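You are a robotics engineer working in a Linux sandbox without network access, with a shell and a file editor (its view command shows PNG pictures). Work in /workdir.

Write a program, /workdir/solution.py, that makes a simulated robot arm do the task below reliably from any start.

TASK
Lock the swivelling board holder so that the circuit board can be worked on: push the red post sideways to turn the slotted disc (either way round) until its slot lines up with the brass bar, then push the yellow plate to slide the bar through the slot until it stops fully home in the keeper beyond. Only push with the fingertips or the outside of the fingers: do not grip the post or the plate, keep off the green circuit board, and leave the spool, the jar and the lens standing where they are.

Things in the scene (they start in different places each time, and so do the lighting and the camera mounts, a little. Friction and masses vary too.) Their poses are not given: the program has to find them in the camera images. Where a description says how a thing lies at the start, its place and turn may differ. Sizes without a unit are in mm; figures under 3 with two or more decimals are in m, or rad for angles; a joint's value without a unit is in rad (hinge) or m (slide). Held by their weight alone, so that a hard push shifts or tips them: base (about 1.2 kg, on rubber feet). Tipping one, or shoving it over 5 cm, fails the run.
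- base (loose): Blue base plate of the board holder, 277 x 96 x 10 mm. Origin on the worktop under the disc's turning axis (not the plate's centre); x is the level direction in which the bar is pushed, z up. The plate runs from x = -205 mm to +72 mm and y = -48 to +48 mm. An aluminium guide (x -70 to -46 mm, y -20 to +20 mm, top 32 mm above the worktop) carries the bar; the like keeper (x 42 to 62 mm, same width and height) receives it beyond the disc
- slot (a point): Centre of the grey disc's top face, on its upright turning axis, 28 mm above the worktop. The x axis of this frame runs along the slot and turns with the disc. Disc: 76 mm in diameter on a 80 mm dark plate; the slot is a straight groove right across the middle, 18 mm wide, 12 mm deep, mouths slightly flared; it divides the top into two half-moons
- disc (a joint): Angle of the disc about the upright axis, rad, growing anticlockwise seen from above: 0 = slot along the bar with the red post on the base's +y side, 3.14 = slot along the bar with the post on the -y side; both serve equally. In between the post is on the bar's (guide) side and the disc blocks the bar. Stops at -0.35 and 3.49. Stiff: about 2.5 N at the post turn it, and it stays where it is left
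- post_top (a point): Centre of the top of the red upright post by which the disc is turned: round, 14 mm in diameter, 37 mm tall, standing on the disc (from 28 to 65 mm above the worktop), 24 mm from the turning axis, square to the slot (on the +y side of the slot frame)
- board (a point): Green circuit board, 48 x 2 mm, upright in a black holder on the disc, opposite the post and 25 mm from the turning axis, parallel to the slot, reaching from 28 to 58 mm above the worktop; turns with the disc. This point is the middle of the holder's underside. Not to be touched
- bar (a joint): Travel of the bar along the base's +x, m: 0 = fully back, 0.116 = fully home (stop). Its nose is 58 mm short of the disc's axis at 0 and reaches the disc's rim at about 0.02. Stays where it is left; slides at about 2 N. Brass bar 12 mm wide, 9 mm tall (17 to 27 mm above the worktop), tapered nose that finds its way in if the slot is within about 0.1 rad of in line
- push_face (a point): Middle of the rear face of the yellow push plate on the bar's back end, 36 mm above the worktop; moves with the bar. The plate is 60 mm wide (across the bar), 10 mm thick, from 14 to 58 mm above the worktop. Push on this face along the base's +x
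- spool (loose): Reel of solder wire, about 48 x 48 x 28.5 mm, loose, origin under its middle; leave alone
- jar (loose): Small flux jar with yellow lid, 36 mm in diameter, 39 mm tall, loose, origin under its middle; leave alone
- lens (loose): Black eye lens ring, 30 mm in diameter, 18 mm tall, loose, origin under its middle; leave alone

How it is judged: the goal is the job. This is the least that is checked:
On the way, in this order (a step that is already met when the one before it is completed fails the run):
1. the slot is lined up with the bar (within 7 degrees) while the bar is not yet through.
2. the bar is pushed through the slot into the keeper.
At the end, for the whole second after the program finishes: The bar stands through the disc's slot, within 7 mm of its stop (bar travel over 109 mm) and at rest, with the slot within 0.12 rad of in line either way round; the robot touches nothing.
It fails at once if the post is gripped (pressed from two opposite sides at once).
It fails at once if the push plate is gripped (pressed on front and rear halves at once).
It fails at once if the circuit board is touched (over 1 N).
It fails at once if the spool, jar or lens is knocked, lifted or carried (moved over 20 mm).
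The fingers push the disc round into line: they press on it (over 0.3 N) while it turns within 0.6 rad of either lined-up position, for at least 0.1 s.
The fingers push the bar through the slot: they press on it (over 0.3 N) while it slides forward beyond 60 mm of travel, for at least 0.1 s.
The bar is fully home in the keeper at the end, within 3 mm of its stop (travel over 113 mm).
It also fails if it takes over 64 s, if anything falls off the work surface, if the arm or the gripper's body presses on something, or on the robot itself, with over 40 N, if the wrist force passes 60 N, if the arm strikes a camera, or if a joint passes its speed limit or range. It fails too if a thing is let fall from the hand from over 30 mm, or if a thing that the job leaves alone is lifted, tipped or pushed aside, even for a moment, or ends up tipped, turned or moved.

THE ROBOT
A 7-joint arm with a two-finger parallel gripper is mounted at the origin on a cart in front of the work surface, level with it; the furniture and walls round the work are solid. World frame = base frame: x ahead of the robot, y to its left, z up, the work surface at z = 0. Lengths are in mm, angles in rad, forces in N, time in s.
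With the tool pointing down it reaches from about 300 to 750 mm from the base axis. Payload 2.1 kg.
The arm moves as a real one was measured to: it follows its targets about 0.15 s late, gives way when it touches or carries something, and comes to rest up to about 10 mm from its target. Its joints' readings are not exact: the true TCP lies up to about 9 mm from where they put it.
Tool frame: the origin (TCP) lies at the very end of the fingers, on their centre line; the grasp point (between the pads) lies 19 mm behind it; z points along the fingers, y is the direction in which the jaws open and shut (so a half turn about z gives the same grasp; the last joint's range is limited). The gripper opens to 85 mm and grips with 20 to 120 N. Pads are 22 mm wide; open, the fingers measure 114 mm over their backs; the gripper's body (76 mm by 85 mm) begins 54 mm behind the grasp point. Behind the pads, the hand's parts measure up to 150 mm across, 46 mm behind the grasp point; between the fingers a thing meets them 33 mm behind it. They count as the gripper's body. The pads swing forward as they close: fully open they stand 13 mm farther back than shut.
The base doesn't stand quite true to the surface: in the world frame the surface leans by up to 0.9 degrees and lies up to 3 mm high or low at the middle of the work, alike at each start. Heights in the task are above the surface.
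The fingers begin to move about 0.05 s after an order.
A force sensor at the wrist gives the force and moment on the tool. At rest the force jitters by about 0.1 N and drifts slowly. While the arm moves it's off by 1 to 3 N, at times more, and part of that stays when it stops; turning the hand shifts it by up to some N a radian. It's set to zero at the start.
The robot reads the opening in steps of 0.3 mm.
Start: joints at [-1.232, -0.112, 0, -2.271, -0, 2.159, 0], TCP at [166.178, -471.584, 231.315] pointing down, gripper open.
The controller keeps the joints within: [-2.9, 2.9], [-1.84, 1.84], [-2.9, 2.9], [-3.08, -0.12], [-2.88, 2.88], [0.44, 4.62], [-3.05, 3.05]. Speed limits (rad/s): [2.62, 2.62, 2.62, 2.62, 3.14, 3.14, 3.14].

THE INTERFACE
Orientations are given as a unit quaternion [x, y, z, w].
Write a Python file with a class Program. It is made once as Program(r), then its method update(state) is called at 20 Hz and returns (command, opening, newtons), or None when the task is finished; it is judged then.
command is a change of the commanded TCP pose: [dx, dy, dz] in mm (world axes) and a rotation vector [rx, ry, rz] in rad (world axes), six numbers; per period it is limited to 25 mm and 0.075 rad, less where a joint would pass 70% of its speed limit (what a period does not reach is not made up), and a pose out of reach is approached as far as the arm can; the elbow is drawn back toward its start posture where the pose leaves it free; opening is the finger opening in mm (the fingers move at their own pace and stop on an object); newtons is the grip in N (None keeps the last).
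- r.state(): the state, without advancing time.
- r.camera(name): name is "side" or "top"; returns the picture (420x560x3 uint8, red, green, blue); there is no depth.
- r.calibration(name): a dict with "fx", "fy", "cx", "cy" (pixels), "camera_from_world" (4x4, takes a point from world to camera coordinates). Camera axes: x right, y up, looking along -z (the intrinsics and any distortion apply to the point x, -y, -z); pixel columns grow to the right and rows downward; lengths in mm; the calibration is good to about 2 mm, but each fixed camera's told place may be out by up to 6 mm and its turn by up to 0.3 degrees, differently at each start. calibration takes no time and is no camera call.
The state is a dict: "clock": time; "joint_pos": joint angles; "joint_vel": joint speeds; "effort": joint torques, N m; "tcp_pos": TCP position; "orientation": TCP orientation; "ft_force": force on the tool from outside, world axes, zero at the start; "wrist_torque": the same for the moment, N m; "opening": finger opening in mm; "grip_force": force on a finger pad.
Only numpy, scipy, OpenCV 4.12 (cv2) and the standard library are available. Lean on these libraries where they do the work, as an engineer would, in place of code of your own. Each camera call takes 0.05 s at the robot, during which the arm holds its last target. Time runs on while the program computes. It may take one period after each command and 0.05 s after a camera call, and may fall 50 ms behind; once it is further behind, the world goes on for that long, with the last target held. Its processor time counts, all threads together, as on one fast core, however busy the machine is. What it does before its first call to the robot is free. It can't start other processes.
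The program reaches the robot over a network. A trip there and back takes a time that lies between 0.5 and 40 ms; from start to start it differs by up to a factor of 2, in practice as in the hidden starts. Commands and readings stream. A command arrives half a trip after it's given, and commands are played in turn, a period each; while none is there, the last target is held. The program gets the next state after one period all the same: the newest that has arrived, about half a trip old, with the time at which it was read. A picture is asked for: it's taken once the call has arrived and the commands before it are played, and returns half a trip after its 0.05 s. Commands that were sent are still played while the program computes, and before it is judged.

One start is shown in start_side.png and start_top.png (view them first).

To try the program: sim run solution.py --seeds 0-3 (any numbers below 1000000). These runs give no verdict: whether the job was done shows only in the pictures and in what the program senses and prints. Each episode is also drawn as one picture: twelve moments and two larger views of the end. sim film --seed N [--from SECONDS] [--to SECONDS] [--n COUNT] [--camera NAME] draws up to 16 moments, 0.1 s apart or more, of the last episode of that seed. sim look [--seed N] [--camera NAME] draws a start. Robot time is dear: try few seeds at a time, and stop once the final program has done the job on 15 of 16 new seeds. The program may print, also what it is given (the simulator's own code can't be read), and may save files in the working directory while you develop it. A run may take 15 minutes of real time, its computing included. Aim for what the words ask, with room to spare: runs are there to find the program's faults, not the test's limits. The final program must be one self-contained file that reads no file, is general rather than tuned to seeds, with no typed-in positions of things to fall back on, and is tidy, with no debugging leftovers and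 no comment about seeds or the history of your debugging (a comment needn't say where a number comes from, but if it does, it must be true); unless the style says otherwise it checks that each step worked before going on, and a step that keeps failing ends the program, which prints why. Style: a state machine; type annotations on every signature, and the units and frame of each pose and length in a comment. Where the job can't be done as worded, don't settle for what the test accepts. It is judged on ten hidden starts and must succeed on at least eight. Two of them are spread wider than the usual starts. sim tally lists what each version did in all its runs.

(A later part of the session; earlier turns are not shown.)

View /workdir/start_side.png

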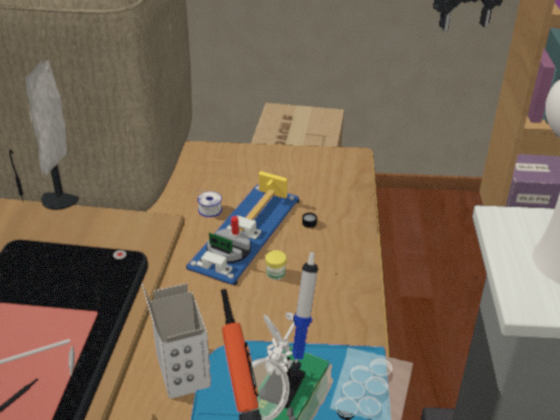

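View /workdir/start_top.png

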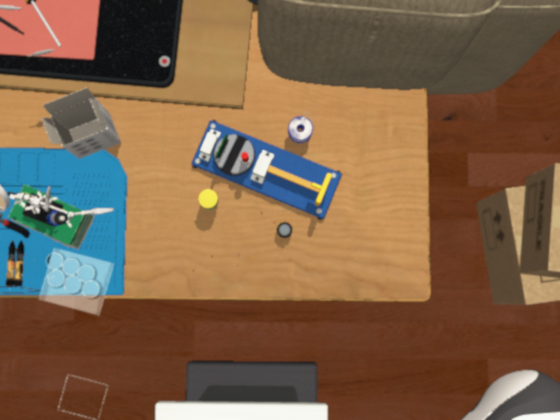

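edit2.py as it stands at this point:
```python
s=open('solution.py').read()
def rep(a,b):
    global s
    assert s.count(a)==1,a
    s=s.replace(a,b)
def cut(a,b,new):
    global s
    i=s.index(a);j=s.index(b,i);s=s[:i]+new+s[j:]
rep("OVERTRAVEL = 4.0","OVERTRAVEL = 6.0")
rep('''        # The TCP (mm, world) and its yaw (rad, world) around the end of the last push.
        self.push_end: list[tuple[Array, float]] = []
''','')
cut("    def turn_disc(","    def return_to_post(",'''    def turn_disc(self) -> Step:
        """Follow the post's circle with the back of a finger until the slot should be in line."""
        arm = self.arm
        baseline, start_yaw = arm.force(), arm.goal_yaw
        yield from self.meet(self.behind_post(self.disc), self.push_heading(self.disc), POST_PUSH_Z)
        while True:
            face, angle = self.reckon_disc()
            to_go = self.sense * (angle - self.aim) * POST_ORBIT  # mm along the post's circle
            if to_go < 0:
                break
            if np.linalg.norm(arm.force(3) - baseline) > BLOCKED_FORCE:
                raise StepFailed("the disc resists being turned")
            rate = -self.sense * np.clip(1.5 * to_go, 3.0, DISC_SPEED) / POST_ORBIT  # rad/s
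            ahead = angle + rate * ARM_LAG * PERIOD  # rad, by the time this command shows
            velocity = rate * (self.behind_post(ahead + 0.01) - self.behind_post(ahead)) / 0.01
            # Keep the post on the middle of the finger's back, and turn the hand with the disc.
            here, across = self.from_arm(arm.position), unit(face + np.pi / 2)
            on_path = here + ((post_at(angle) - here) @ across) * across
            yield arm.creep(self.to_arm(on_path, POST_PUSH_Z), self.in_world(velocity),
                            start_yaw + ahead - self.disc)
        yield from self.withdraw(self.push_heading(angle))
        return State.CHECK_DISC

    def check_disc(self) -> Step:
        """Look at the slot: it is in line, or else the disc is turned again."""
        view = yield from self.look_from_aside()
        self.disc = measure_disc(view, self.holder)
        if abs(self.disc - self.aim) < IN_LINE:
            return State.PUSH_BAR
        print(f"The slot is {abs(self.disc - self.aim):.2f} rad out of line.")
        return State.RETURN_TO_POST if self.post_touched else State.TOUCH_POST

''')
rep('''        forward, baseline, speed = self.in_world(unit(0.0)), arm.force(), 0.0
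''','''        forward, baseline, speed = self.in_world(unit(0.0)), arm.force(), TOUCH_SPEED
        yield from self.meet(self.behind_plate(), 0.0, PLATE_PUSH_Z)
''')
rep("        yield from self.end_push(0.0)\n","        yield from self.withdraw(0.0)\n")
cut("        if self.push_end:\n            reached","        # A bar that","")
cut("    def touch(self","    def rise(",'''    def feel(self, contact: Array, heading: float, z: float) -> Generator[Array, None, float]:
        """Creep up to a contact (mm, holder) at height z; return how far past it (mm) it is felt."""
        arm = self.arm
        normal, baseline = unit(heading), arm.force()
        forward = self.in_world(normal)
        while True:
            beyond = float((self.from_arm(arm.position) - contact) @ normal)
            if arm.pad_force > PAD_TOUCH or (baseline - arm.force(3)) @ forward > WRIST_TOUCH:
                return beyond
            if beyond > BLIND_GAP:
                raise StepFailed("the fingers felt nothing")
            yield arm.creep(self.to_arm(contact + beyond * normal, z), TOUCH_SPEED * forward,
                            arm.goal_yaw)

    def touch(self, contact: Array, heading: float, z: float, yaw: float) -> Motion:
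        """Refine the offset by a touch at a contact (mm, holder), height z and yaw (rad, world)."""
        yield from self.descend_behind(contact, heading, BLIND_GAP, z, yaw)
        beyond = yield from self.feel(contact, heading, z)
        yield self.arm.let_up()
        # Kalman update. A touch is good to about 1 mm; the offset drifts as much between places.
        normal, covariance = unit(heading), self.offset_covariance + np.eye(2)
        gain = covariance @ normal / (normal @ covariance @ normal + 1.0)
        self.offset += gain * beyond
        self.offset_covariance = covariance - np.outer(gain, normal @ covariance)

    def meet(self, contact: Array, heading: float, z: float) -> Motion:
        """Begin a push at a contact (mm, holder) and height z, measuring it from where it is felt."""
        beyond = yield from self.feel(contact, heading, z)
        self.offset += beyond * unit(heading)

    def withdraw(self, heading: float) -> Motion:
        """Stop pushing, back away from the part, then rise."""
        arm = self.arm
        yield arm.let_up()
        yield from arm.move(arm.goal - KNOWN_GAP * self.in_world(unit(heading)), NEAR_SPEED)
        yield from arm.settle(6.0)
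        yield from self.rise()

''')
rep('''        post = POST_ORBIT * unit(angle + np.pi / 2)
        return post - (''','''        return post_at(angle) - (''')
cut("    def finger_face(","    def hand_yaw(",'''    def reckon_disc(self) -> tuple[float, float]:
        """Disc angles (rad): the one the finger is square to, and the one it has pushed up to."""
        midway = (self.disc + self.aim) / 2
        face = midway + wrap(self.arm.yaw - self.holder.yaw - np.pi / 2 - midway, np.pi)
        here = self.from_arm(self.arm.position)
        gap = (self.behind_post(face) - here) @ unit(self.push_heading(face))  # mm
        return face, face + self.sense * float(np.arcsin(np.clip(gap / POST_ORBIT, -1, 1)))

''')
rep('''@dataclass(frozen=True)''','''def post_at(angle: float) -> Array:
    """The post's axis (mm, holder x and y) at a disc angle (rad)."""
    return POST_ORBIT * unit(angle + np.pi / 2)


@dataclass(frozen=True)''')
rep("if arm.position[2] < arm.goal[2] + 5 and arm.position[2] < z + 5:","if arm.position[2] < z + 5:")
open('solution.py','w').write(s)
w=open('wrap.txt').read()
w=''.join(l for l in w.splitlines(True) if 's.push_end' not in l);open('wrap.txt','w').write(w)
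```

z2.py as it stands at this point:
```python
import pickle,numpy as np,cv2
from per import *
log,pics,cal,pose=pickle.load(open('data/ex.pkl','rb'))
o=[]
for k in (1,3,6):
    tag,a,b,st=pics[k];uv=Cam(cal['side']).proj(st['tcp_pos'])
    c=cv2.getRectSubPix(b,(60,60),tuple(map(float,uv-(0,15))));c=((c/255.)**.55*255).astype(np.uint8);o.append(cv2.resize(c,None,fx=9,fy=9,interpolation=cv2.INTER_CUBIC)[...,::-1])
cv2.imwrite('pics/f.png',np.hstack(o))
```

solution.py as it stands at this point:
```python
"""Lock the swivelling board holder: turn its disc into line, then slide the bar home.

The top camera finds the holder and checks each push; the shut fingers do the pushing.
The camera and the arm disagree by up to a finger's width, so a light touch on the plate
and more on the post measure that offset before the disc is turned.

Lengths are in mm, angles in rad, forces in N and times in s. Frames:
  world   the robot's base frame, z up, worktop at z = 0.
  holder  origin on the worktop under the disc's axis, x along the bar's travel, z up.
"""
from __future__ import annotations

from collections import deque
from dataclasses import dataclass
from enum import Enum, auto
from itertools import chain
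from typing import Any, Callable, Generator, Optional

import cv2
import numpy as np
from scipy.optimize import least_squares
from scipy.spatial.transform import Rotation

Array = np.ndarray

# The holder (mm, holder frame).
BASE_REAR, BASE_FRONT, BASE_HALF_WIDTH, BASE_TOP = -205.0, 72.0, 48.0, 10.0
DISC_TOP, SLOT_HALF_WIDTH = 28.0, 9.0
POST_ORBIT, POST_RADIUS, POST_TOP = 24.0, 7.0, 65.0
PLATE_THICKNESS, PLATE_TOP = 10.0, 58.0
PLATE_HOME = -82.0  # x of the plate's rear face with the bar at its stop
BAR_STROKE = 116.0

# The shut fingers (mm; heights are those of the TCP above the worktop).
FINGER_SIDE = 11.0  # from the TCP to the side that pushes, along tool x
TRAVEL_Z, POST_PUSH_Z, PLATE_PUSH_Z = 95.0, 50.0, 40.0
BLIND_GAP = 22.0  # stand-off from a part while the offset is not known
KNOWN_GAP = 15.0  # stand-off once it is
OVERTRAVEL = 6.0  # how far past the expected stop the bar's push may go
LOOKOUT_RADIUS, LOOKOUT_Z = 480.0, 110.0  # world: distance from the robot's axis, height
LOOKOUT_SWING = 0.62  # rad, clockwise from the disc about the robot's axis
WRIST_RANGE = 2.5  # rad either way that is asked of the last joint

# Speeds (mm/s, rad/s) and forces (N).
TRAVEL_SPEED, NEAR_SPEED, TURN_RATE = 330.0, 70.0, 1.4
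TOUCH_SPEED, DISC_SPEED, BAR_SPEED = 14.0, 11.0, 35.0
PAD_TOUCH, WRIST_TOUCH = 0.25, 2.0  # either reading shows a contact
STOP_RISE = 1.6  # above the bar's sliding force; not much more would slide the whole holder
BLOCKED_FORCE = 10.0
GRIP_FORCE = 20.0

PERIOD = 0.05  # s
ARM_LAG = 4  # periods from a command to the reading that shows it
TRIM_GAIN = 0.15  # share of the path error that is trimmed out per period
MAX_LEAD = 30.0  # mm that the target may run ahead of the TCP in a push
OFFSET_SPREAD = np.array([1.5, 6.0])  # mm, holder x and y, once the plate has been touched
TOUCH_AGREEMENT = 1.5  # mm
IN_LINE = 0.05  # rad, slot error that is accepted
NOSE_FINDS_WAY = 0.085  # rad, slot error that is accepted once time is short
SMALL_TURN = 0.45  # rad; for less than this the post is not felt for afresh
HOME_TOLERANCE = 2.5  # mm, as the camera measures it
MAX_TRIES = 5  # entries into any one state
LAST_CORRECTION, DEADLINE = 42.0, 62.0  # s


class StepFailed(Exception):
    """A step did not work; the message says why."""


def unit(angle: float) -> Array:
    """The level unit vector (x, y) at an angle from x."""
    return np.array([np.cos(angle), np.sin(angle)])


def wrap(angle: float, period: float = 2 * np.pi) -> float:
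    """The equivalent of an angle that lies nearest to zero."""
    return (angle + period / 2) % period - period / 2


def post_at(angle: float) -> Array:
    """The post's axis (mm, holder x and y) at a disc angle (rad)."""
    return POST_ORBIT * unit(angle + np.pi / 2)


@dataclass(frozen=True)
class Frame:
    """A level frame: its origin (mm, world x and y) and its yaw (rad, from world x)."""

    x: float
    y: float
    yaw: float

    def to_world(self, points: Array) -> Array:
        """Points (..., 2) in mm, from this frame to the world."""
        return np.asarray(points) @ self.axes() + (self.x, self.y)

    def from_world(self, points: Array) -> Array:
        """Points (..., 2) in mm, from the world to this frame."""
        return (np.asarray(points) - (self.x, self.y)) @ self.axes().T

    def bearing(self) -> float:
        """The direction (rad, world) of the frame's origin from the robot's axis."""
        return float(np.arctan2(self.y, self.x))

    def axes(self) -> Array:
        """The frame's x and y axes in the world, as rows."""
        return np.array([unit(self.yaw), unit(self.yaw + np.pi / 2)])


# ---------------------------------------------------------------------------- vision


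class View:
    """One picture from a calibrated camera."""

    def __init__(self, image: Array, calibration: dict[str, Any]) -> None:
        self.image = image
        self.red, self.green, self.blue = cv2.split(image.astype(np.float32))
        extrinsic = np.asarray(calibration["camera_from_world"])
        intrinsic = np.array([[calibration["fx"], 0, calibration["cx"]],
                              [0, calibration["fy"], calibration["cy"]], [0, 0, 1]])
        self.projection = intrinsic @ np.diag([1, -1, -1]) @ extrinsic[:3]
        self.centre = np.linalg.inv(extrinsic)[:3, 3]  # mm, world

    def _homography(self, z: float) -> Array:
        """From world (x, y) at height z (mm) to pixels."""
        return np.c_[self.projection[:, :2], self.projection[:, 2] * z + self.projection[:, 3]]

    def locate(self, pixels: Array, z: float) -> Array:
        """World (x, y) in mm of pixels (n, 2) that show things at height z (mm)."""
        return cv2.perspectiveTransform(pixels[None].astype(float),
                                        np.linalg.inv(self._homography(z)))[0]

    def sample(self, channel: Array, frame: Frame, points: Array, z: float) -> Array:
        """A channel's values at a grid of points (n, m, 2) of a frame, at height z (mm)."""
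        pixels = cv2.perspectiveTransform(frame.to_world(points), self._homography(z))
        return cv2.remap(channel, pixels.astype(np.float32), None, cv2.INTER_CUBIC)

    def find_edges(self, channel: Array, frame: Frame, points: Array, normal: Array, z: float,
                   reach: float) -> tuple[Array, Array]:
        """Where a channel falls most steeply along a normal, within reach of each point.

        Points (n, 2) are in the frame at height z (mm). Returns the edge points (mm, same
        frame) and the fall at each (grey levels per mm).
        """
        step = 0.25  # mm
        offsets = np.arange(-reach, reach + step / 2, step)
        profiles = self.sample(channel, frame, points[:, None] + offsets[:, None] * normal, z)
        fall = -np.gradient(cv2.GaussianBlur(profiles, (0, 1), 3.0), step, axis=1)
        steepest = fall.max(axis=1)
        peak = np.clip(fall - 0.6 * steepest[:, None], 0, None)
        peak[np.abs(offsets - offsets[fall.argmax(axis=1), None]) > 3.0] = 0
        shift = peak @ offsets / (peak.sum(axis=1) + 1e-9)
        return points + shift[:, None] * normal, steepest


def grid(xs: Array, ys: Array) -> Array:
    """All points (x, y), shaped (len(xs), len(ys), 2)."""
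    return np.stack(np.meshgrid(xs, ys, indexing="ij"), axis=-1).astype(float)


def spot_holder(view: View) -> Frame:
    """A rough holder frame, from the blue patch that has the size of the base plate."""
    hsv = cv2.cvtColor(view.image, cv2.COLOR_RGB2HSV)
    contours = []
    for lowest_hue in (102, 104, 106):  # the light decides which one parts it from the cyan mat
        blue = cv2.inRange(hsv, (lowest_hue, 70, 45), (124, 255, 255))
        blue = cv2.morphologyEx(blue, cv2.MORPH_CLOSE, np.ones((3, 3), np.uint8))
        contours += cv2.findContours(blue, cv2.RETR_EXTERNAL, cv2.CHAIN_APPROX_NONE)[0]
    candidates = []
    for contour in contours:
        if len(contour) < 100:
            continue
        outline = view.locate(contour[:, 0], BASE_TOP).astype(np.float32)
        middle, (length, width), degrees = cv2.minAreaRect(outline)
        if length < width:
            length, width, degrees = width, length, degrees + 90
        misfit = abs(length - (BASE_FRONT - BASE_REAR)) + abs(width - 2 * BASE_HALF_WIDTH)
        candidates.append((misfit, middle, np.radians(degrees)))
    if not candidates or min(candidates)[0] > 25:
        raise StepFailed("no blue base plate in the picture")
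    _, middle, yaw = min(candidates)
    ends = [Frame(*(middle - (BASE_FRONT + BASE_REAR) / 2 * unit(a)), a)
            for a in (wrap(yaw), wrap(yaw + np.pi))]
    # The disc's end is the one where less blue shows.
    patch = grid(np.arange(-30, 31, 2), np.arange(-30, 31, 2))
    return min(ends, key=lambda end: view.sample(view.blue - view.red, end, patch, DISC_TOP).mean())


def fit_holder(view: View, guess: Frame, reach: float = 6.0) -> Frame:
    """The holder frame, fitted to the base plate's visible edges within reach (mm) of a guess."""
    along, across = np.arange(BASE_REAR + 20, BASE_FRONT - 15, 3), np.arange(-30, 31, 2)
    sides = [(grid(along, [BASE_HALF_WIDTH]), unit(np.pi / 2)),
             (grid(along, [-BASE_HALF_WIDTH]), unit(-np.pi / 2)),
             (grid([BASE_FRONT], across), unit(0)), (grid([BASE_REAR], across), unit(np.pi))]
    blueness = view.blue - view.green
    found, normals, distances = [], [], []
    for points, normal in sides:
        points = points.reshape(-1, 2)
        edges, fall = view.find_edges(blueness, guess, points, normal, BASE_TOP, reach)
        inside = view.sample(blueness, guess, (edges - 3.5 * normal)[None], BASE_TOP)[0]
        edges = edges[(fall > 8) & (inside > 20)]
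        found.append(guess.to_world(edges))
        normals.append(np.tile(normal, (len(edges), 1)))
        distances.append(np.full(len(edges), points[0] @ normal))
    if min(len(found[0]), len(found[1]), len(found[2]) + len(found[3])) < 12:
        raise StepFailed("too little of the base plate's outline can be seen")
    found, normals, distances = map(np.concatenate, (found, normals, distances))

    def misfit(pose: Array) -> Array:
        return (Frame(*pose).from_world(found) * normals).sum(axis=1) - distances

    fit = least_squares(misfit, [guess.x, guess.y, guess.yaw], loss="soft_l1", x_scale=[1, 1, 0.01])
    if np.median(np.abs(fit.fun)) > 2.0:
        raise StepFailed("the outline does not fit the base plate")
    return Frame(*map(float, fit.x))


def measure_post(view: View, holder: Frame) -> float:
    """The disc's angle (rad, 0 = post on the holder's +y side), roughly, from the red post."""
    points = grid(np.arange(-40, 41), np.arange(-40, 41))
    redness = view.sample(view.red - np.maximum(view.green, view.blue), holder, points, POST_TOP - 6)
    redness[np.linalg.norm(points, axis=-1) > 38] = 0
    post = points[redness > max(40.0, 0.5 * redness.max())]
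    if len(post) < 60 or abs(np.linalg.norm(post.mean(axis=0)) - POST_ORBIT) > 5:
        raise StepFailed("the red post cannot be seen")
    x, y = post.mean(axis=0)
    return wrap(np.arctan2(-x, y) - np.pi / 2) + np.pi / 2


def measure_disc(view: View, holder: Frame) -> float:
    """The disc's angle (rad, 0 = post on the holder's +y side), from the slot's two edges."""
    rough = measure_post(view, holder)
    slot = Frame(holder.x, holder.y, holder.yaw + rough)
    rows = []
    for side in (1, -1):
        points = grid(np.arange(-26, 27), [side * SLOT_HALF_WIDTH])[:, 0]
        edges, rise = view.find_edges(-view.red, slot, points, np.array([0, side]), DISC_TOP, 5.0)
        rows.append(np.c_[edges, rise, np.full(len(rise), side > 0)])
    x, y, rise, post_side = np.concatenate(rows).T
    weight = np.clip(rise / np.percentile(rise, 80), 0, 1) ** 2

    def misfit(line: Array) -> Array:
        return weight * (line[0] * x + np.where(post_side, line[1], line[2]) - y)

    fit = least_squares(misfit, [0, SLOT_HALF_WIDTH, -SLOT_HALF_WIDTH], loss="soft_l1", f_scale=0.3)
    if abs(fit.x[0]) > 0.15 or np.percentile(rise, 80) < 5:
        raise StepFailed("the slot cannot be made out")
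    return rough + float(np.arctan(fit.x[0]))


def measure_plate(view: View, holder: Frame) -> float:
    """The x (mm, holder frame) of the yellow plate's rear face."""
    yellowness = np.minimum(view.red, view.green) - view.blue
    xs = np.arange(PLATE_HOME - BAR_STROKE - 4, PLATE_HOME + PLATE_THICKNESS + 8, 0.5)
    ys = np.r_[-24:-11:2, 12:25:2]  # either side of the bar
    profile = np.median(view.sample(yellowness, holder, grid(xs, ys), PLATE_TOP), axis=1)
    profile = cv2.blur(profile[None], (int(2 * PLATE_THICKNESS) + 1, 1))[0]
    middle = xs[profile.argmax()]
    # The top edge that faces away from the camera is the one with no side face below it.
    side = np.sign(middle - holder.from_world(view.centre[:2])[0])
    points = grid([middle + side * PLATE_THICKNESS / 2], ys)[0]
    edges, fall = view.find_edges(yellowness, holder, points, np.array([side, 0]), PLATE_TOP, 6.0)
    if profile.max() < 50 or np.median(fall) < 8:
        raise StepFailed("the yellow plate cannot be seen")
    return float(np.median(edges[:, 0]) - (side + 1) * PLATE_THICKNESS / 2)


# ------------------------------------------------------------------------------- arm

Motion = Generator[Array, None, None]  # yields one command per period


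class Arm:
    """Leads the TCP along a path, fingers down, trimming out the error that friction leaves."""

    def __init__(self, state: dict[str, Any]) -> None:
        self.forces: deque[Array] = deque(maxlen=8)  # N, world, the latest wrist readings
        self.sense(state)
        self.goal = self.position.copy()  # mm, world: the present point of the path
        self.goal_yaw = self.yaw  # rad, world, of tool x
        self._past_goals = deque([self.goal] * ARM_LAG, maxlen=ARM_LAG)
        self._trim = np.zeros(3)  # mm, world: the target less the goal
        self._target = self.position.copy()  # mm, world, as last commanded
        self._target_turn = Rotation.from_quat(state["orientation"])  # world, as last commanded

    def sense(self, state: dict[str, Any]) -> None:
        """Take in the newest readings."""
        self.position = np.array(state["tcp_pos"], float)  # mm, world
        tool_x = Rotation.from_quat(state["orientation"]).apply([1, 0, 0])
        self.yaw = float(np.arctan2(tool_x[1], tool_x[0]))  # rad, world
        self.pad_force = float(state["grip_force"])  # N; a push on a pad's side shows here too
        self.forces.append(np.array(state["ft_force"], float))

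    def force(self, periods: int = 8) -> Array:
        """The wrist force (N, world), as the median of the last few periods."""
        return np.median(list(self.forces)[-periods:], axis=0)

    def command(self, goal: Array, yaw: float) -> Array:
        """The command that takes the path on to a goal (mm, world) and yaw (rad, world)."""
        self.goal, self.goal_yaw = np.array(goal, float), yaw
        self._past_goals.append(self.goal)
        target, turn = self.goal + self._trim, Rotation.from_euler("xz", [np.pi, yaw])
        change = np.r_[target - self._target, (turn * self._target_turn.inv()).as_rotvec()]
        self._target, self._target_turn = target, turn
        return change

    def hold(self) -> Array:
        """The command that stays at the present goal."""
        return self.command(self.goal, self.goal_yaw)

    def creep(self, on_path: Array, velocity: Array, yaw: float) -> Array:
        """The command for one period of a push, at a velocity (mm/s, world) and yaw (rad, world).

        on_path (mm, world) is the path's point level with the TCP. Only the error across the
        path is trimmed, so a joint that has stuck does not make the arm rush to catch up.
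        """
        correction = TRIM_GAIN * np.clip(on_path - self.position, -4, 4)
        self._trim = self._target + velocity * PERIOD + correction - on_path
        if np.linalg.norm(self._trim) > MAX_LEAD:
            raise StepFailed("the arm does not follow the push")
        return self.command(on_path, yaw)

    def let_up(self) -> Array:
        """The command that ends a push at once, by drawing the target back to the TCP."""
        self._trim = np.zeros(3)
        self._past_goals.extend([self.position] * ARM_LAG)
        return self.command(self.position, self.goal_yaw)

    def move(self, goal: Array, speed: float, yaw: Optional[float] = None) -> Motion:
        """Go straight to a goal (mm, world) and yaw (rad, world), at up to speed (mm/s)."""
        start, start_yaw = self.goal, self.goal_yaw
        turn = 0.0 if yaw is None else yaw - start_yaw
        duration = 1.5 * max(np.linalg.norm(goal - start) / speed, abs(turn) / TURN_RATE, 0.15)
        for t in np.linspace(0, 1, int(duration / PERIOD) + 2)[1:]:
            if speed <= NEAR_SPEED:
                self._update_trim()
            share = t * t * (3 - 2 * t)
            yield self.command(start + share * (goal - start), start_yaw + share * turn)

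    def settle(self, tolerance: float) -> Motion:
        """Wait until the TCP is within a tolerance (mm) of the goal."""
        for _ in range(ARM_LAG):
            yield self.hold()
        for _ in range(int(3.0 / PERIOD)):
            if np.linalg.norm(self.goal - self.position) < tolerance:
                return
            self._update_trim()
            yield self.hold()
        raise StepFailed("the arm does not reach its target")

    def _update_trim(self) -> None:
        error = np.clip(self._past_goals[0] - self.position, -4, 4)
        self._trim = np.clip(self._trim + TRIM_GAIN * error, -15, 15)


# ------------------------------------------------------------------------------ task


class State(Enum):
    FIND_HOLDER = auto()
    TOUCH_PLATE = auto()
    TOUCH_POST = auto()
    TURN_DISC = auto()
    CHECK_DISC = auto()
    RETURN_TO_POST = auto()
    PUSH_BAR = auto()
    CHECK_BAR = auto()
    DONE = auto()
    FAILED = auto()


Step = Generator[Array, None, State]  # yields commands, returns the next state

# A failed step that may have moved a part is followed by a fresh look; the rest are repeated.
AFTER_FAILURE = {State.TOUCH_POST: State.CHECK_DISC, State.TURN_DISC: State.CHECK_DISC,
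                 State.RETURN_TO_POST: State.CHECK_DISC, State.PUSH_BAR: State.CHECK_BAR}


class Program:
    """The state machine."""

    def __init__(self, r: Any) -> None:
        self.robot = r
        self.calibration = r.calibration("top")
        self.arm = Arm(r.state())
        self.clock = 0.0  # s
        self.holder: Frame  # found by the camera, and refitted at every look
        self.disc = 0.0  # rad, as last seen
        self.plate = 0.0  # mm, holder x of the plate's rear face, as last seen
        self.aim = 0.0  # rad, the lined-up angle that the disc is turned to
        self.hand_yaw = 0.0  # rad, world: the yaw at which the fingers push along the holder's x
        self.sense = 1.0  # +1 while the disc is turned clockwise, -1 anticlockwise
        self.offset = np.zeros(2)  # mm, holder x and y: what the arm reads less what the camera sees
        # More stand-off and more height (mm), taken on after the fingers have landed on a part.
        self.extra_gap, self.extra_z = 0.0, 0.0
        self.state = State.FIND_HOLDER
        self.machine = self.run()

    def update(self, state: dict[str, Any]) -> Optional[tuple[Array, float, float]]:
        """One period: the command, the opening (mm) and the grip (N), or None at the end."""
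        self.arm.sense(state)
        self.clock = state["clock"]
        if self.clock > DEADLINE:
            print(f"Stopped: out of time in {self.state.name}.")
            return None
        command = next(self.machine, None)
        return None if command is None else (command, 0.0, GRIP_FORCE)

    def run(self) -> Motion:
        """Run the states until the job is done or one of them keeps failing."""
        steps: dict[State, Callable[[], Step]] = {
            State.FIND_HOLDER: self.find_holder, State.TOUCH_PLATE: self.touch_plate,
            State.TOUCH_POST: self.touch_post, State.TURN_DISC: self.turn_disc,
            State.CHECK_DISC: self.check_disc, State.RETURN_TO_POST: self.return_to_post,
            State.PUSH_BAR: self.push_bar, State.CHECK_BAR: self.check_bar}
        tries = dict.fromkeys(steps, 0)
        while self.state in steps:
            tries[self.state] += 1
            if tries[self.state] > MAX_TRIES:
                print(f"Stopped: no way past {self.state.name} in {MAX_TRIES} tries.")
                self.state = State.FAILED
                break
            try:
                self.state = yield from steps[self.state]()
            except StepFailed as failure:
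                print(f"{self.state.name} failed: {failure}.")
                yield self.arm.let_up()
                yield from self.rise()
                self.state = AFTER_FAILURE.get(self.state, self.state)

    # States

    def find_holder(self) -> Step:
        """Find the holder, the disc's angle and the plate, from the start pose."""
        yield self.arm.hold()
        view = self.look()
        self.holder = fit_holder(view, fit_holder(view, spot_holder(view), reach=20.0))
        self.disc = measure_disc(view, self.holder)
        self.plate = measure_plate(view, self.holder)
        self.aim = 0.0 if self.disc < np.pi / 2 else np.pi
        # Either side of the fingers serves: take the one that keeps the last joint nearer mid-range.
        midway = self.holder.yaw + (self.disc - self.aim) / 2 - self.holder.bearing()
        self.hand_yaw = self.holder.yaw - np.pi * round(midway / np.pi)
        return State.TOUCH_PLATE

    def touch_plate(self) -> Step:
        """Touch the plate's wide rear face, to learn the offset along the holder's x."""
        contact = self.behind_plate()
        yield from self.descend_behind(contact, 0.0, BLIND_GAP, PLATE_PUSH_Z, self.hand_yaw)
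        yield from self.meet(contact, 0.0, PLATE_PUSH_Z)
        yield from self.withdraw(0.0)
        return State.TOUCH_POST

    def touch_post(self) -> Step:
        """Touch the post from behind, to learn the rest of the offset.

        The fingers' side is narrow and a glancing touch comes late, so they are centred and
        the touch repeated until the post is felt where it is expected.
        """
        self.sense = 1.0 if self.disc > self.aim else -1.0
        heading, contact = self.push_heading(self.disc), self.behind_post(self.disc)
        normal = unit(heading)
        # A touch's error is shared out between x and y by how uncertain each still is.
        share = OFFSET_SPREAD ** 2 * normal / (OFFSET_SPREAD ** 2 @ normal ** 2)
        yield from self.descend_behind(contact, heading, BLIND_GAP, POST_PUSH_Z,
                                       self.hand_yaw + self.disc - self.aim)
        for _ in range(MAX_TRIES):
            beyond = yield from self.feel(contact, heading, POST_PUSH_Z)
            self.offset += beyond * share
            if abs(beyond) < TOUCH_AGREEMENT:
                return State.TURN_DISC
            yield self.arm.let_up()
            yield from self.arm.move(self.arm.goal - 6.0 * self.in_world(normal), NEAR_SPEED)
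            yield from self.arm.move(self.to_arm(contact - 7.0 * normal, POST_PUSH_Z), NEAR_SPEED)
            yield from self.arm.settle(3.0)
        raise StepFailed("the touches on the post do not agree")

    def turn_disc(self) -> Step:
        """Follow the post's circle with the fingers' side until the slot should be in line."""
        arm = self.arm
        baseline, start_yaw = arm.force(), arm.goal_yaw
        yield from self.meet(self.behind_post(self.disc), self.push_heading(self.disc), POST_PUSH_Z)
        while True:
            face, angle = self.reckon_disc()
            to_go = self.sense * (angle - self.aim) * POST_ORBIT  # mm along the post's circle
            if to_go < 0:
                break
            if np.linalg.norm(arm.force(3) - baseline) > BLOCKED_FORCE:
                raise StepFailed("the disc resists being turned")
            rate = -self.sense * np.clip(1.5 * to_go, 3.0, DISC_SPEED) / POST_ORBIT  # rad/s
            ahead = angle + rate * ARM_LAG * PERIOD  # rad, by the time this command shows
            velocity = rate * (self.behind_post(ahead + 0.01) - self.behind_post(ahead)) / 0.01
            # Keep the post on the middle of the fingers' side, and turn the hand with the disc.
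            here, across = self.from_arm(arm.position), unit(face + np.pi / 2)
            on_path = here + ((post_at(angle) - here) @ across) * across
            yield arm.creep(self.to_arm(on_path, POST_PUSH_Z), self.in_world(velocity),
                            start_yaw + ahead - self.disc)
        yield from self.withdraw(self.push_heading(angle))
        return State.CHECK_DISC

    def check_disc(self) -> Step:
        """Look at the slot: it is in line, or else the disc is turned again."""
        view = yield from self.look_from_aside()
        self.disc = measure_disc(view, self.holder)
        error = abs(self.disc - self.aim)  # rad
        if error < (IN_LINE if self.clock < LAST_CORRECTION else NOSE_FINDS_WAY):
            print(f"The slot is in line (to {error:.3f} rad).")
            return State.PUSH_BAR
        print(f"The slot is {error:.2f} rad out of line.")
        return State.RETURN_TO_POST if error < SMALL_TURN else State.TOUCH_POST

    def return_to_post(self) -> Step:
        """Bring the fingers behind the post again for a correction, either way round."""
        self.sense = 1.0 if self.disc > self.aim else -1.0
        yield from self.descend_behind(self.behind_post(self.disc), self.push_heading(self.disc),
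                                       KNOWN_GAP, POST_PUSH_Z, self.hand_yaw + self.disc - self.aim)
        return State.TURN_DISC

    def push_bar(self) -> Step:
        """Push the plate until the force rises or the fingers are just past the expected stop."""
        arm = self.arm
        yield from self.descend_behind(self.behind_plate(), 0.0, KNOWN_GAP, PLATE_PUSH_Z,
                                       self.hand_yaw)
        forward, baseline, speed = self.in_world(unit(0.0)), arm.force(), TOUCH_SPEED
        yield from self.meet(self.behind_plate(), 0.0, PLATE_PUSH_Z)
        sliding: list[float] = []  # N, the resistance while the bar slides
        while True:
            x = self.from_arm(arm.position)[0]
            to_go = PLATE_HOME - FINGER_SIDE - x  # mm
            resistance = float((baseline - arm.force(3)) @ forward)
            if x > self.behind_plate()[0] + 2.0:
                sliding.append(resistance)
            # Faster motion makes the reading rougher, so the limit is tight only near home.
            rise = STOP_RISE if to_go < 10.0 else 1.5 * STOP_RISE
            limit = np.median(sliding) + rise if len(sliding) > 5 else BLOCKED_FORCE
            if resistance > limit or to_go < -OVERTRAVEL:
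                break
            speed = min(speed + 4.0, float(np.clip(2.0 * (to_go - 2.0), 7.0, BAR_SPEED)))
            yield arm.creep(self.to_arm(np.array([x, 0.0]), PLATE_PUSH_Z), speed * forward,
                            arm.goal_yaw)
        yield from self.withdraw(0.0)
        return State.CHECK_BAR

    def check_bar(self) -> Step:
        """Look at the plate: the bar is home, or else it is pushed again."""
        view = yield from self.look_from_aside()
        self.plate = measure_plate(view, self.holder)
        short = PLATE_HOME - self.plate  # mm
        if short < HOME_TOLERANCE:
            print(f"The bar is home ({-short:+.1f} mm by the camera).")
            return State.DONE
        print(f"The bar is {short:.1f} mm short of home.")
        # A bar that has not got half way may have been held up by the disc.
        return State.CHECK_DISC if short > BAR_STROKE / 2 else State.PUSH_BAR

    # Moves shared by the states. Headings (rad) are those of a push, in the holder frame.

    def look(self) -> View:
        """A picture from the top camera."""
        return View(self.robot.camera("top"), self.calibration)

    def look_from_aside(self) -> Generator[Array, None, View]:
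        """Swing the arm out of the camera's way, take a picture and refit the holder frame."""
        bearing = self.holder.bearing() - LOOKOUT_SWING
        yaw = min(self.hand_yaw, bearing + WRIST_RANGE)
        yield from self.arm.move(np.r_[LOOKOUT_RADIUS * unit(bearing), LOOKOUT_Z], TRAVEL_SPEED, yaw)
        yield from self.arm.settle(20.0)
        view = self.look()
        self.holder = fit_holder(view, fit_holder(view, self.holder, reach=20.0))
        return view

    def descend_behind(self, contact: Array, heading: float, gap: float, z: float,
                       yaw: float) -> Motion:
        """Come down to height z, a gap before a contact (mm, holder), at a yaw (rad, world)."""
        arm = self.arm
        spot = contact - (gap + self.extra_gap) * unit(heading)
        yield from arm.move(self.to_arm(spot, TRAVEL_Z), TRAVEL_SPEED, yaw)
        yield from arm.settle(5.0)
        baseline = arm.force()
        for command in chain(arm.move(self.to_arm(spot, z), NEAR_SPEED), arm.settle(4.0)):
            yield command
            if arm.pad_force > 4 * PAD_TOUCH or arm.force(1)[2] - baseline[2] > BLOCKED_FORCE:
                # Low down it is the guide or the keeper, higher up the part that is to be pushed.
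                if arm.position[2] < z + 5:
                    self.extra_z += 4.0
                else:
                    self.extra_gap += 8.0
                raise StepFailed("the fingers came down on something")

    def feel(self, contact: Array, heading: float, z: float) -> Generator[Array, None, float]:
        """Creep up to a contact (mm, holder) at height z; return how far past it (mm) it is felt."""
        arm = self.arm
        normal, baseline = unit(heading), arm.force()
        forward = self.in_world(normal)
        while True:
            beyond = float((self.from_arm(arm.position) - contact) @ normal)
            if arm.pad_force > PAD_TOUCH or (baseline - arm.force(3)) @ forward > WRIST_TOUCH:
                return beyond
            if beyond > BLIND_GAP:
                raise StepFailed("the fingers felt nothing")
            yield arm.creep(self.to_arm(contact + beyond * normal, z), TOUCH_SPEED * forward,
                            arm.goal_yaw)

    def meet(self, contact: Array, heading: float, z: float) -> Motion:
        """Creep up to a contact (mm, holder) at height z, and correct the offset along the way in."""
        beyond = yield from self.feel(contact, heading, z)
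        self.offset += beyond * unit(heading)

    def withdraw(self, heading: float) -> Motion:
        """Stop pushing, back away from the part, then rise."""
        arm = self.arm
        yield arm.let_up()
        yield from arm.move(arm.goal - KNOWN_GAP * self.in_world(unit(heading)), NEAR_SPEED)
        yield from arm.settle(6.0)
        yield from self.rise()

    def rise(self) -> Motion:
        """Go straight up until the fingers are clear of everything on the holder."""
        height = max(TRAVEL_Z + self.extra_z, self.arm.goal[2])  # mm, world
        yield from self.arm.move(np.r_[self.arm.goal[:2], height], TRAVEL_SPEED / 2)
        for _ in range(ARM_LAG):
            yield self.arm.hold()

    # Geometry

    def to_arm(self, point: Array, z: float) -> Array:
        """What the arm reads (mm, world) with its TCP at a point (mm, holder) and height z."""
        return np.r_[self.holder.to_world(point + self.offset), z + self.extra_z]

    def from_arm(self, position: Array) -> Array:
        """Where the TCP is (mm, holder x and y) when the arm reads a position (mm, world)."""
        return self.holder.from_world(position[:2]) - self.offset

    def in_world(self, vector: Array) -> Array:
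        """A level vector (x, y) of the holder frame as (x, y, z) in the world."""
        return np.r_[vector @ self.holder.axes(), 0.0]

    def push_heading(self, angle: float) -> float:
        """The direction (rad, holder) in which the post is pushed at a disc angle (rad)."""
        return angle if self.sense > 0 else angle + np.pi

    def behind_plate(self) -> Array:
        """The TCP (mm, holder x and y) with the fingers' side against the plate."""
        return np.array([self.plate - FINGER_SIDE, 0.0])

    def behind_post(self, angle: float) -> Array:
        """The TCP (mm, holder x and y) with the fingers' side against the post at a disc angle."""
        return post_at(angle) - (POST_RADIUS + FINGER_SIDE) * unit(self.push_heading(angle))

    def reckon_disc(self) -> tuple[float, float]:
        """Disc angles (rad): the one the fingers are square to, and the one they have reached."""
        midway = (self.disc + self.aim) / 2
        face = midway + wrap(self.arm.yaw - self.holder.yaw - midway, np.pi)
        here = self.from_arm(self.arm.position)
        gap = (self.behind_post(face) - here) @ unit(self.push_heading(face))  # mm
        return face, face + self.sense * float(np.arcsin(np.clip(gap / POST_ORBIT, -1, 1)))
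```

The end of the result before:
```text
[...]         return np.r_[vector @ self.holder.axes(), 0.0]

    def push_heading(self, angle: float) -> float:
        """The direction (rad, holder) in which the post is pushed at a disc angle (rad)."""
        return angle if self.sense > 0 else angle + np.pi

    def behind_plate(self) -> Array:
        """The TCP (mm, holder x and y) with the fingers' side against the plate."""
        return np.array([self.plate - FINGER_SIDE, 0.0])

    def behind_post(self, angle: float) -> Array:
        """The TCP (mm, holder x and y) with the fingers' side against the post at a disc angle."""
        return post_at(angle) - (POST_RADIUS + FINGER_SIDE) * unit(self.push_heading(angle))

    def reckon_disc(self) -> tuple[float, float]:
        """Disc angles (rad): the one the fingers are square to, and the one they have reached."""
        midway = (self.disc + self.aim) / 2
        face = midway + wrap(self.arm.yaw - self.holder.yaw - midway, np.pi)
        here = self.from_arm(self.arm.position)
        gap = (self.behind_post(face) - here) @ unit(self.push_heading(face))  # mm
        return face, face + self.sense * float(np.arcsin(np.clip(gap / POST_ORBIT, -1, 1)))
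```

```bash
cd /workdir; cat > edit6.py <<'E'
exec(open('edit2.py').read().split('rep("OVERTRAVEL')[0])
rep("BLIND_GAP = 22.0","BLIND_GAP = 25.0")
rep("""The camera and the arm disagree by up to a finger's width, so a light touch on the plate
and more on the post measure that offset before the disc is turned.""","""The camera and the arm disagree by up to a finger's width, so light touches on the plate
and on the post measure that offset before the disc is turned.""")
rep("SMALL_TURN = 0.45  # rad; for less than this the post is not felt for afresh","SMALL_TURN = 0.45  # rad; a smaller correction needs no new centring on the post")
rep("LAST_CORRECTION, DEADLINE = 42.0, 62.0  # s","LAST_CORRECTION = 42.0  # s; after this, time is short\nDEADLINE = 62.0  # s")
rep("# mm, holder x and y: what the arm reads less what the camera sees","# mm, holder x and y: the arm's reading less the camera's")
rep("# Either side of the fingers serves: take the one that keeps the last joint nearer mid-range.","# Either side of the fingers serves: take the one that turns the last joint less.")
rep('''        yield from self.arm.move(np.r_[LOOKOUT_RADIUS * unit(bearing), LOOKOUT_Z], TRAVEL_SPEED, yaw)
''','''        lookout = np.r_[LOOKOUT_RADIUS * unit(bearing), LOOKOUT_Z]  # mm, world
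        yield from self.arm.move(lookout, TRAVEL_SPEED, yaw)
''')
rep("return how far past it (mm) it is felt.","return how late (mm) it is felt.")
rep("and correct the offset along the way in.","and take any error into the offset.")
rep("    redness = view.sample(view.red - np.maximum(view.green, view.blue), holder, points, POST_TOP - 6)\n","    redness = view.red - np.maximum(view.green, view.blue)\n    redness = view.sample(redness, holder, points, POST_TOP - 6)\n")
rep("            self.extra_z += 4.0","            self.extra_z += 4.0")
open('solution.py','w').write(s)
E
python3 edit6.py; awk 'length>100{print FNR": "length}' solution.py; python3 -m pyflakes solution.py 2>&1 | head; sim run solution.py --seeds 200-207
```

```text
seed 200: ran (42.68 s)
  peaks (forces smoothed over 0.04 s; joint_speed as a share of its limit): {'wrist_N': 5.2, 'joint_speed': 0.54}
  printed:
    The slot is 0.06 rad out of line.
    The slot is in line (to 0.008 rad).
    The bar is home (-1.1 mm by the camera).
seed 201: ran (33.85 s)
  peaks (forces smoothed over 0.04 s; joint_speed as a share of its limit): {'wrist_N': 5.39, 'joint_speed': 0.56}
  printed:
    The slot is in line (to 0.050 rad).
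    The bar is home (-1.5 mm by the camera).
seed 202: ran (40.82 s)
  peaks (forces smoothed over 0.04 s; joint_speed as a share of its limit): {'wrist_N': 5.03, 'joint_speed': 0.33}
  printed:
    The slot is 0.06 rad out of line.
    The slot is in line (to 0.005 rad).
    The bar is home (-0.6 mm by the camera).
seed 203: ran (39.37 s)
  peaks (forces smoothed over 0.04 s; joint_speed as a share of its limit): {'wrist_N': 6.06, 'joint_speed': 0.35}
  printed:
    The slot is 0.05 rad out of line.
    The slot is in line (to 0.003 rad).
    The bar is home (-1.1 mm by the camera).
seed 204: ran (38.95 s)
  peaks (forces smoothed over 0.04 s; joint_speed as a share of its limit): {'wrist_N': 5.66, 'joint_speed': 0.33}
  printed:
    The slot is 0.07 rad out of line.
    The slot is in line (to 0.001 rad).
    The bar is home (-1.1 mm by the camera).
seed 205: ran (41.45 s)
  peaks (forces smoothed over 0.04 s; joint_speed as a share of its limit): {'wrist_N': 6.52, 'joint_speed': 0.4}
  printed:
    The slot is 0.08 rad out of line.
    The slot is in line (to 0.009 rad).
    The bar is home (-1.2 mm by the camera).
seed 206: ran (39.86 s)
  peaks (forces smoothed over 0.04 s; joint_speed as a share of its limit): {'wrist_N': 5.83, 'joint_speed': 0.61}
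  printed:
    The slot is 0.06 rad out of line.
    The slot is in line (to 0.013 rad).
    The bar is home (-1.5 mm by the camera).
seed 207: ran (33.76 s)
  peaks (forces smoothed over 0.04 s; joint_speed as a share of its limit): {'wrist_N': 5.2, 'joint_speed': 0.57}
  printed:
    The slot is in line (to 0.027 rad).
    The bar is home (-0.9 mm by the camera).
seed 200 drawn, picture: /workdir/pics/film_40_200.png
seed 201 drawn, picture: /workdir/pics/film_40_201.png
seed 202 drawn, picture: /workdir/pics/film_40_202.png
seed 203 drawn, picture: /workdir/pics/film_40_203.png
seed 204 drawn, picture: /workdir/pics/film_40_204.png
seed 205 drawn, picture: /workdir/pics/film_40_205.png
seed 206 drawn, picture: /workdir/pics/film_40_206.png
seed 207 drawn, picture: /workdir/pics/film_40_207.png
8 run
```

```bash
cd /workdir; sim run solution.py --seeds 208-215; sim tally
cat > ends.py <<'E'
import cv2,glob,numpy as np
o=[]
for s in range(200,216):
    im=cv2.imread(glob.glob(f'pics/film_*_{s}.png')[-1])[675:,:600]
    c=cv2.resize(im[110:340,120:450],None,fx=1.4,fy=1.4,interpolation=cv2.INTER_CUBIC);cv2.putText(c,str(s),(5,20),0,.7,(255,255,255),2);o.append(c)
cv2.imwrite('pics/f.png',np.vstack([np.hstack(o[i:i+4]) for i in range(0,16,4)]))
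E
python3 ends.py
```

View /workdir/pics/f.png

```text
seed 208: ran (32.81 s)
  peaks (forces smoothed over 0.04 s; joint_speed as a share of its limit): {'wrist_N': 5.01, 'joint_speed': 0.57}
  printed:
    The slot is in line (to 0.037 rad).
    The bar is home (-1.2 mm by the camera).
seed 209: ran (30.24 s)
  peaks (forces smoothed over 0.04 s; joint_speed as a share of its limit): {'wrist_N': 5.16, 'joint_speed': 0.27}
  printed:
    The slot is in line (to 0.047 rad).
    The bar is home (-1.2 mm by the camera).
seed 210: ran (38.5 s)
  peaks (forces smoothed over 0.04 s; joint_speed as a share of its limit): {'wrist_N': 4.77, 'joint_speed': 0.29}
  printed:
    The slot is 0.07 rad out of line.
    The slot is in line (to 0.001 rad).
    The bar is home (-0.9 mm by the camera).
seed 211: ran (41.08 s)
  peaks (forces smoothed over 0.04 s; joint_speed as a share of its limit): {'wrist_N': 5.96, 'joint_speed': 0.35}
  printed:
    The slot is 0.07 rad out of line.
    The slot is in line (to 0.010 rad).
    The bar is home (-1.0 mm by the camera).
seed 212: ran (40.82 s)
  peaks (forces smoothed over 0.04 s; joint_speed as a share of its limit): {'wrist_N': 5.27, 'joint_speed': 0.43}
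  printed:
    The slot is 0.08 rad out of line.
    The slot is in line (to 0.005 rad).
    The bar is home (-1.3 mm by the camera).
seed 213: ran (33.04 s)
  peaks (forces smoothed over 0.04 s; joint_speed as a share of its limit): {'wrist_N': 5.36, 'joint_speed': 0.46}
  printed:
    The slot is in line (to 0.045 rad).
    The bar is home (-1.4 mm by the camera).
seed 214: ran (43.37 s)
  peaks (forces smoothed over 0.04 s; joint_speed as a share of its limit): {'wrist_N': 6.55, 'joint_speed': 0.32}
  printed:
    The slot is 0.06 rad out of line.
    The slot is in line (to 0.007 rad).
    The bar is home (-0.2 mm by the camera).
seed 215: ran (45.41 s)
  peaks (forces smoothed over 0.04 s; joint_speed as a share of its limit): {'wrist_N': 5.59, 'joint_speed': 0.52}
  printed:
    The slot is 0.22 rad out of line.
    The slot is in line (to 0.002 rad).
    The bar is home (-0.5 mm by the camera).
seed 208 drawn, picture: /workdir/pics/film_48_208.png
seed 209 drawn, picture: /workdir/pics/film_48_209.png
seed 210 drawn, picture: /workdir/pics/film_48_210.png
seed 211 drawn, picture: /workdir/pics/film_48_211.png
seed 212 drawn, picture: /workdir/pics/film_48_212.png
seed 213 drawn, picture: /workdir/pics/film_48_213.png
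seed 214 drawn, picture: /workdir/pics/film_48_214.png
seed 215 drawn, picture: /workdir/pics/film_48_215.png
8 run
versions 1-1: 12 runs
version 2, ex.py: 1 runs, on seeds 2; peak wrist force 11 N, highest fall 0 mm, largest shift of a thing to be left alone 0 mm
version 3, dbg.py: 2 runs, on seeds 2-3; peak wrist force 20 N, highest fall 0 mm, largest shift of a thing to be left alone 0 mm
version 4, gt.py: 1 runs, on seeds 2; peak wrist force 25 N, highest fall 0 mm, largest shift of a thing to be left alone 0 mm
version 5, dbg.py: 6 runs, on seeds 0-1,3,7,9-10; peak wrist force 6 N, highest fall 0 mm, largest shift of a thing to be left alone 0 mm
version 6, dbg2.py: 1 runs, on seeds 5; peak wrist force 9 N, highest fall 0 mm, largest shift of a thing to be left alone 0 mm
version 7, prof.py: 1 runs, on seeds 2; peak wrist force 4 N, highest fall 0 mm, largest shift of a thing to be left alone 0 mm
version 8, dbg2.py: 1 runs, on seeds 5; peak wrist force 3 N, highest fall 0 mm, largest shift of a thing to be left alone 0 mm
version 9, dbg2.py: 1 runs, on seeds 5; peak wrist force 6 N, highest fall 0 mm, largest shift of a thing to be left alone 0 mm
version 10, dbg2.py: 1 runs, on seeds 5; peak wrist force 5 N, highest fall 0 mm, largest shift of a thing to be left alone 0 mm
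version 11, dbg2.py: 1 runs, on seeds 6; peak wrist force 5 N, highest fall 0 mm, largest shift of a thing to be left alone 0 mm
version 12, dbg.py: 4 runs, on seeds 106,110-111,126; peak wrist force 6 N, highest fall 0 mm, largest shift of a thing to be left alone 0 mm
version 13, solution.py as it stands: 16 runs, on seeds 200-215; peak wrist force 6 N, highest fall 0 mm, largest shift of a thing to be left alone 0 mm
```

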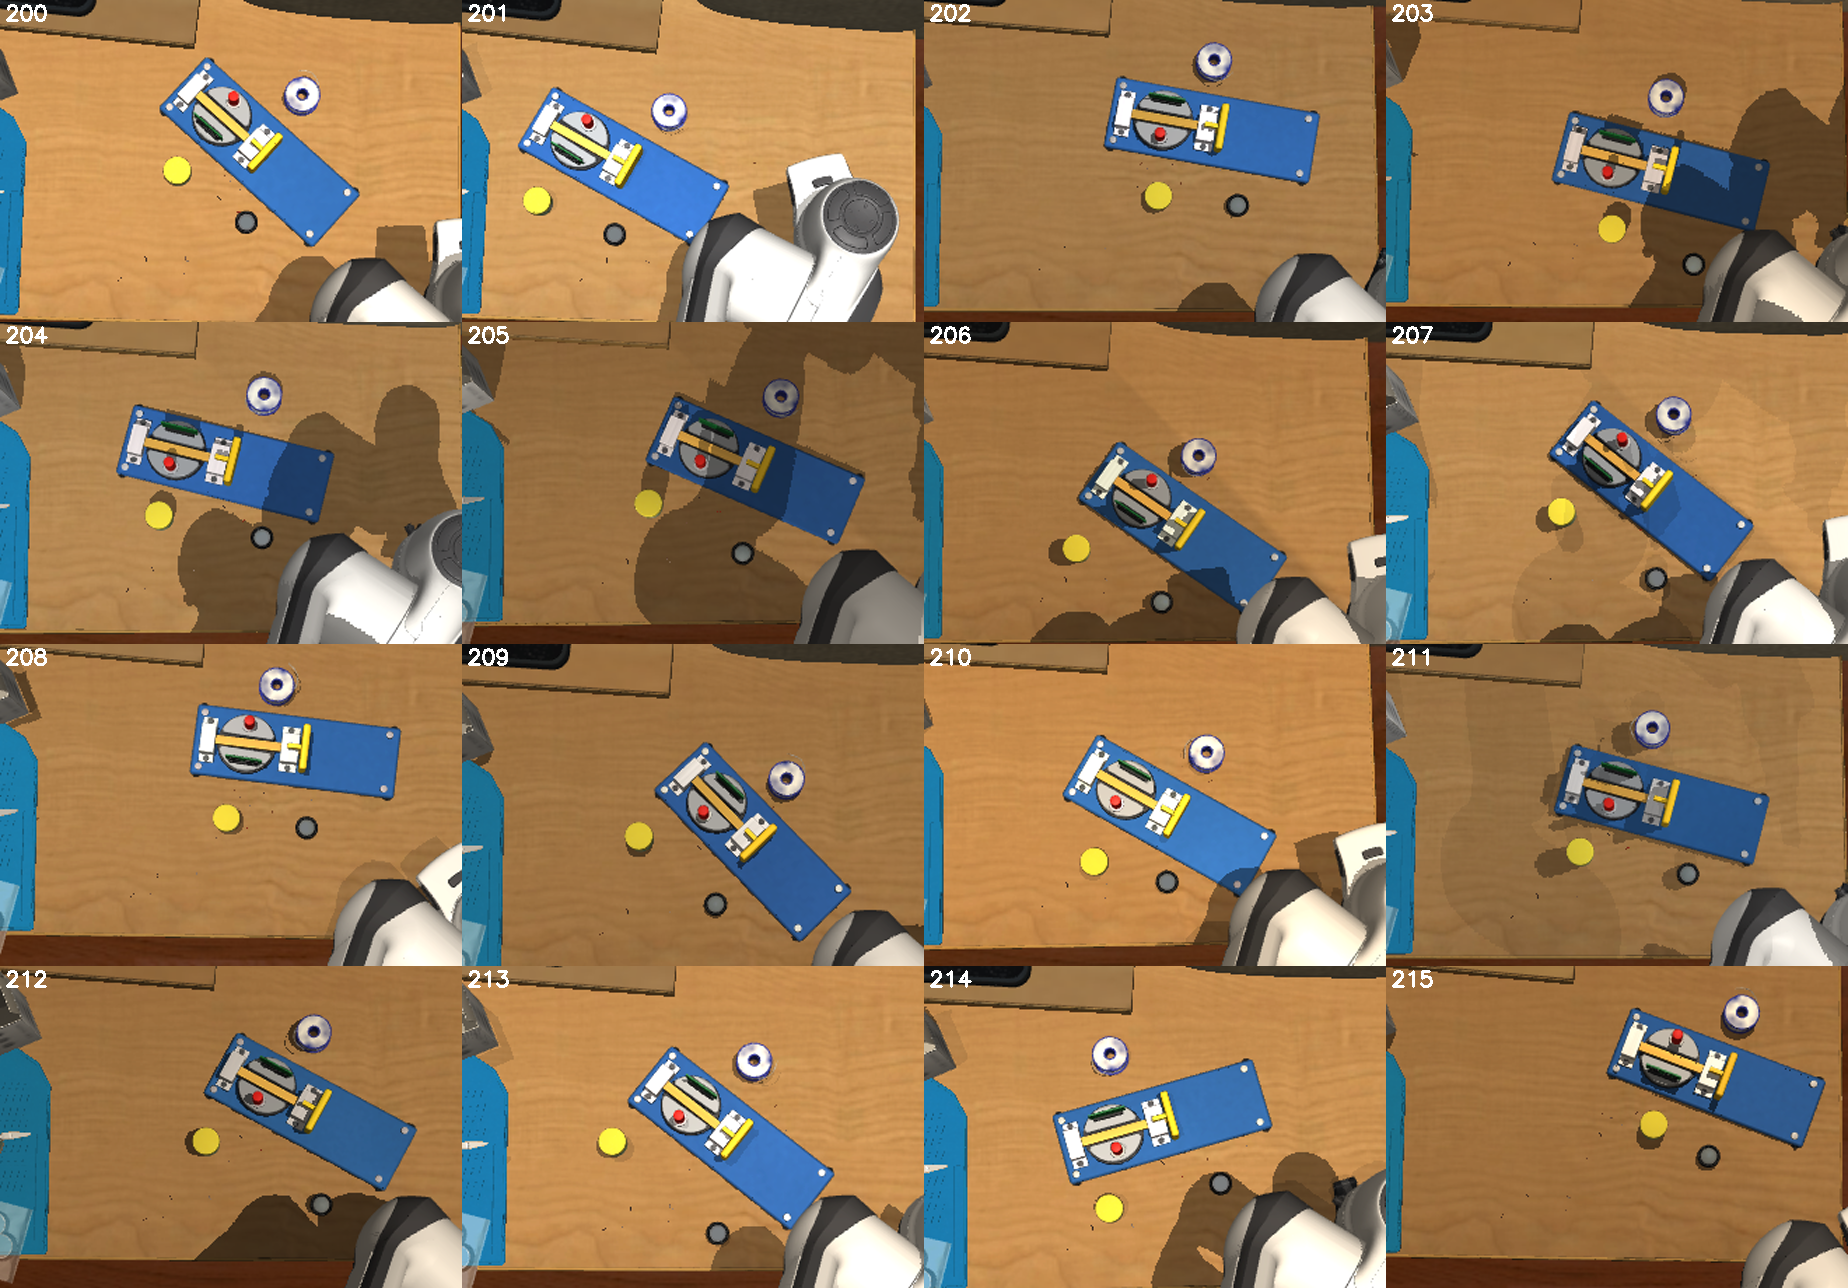

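```bash
cd /workdir; sim film --seed 215 --from 12 --to 24 --n 12 --camera side | tee /tmp/o; cp $(grep -o '/workdir/pics/[^ ]*png' /tmp/o | tail -1) pics/f.png; mkdir -p dev; mv an*.py dbg*.py edit*.py ends.py ex.py fit.py grab.py gt.* kin.py mont.py per.py pl.py prof.* stress.txt tl.py tp.py tri*.py wrap.txt z*.py data logs looks dev/; rm -rf __pycache__; ls
```

View /workdir/pics/f.png

```text
picture: /workdir/pics/part_0_215.png
dev
pics
solution.py
start_side.png
start_top.png
```

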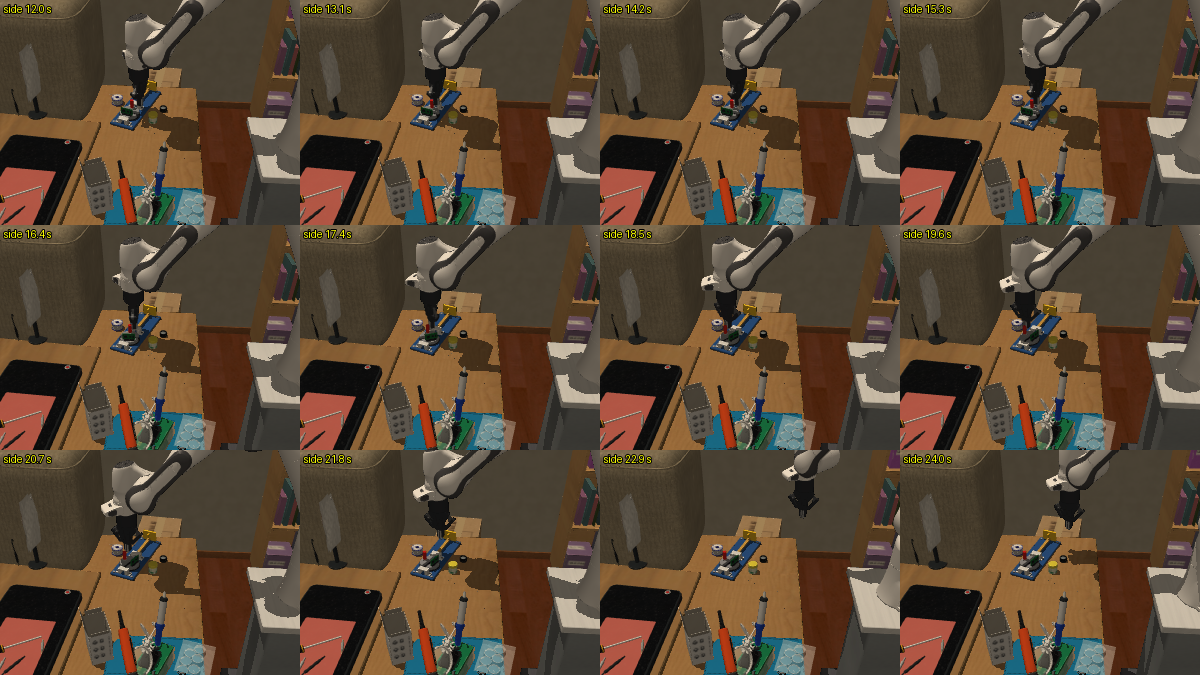

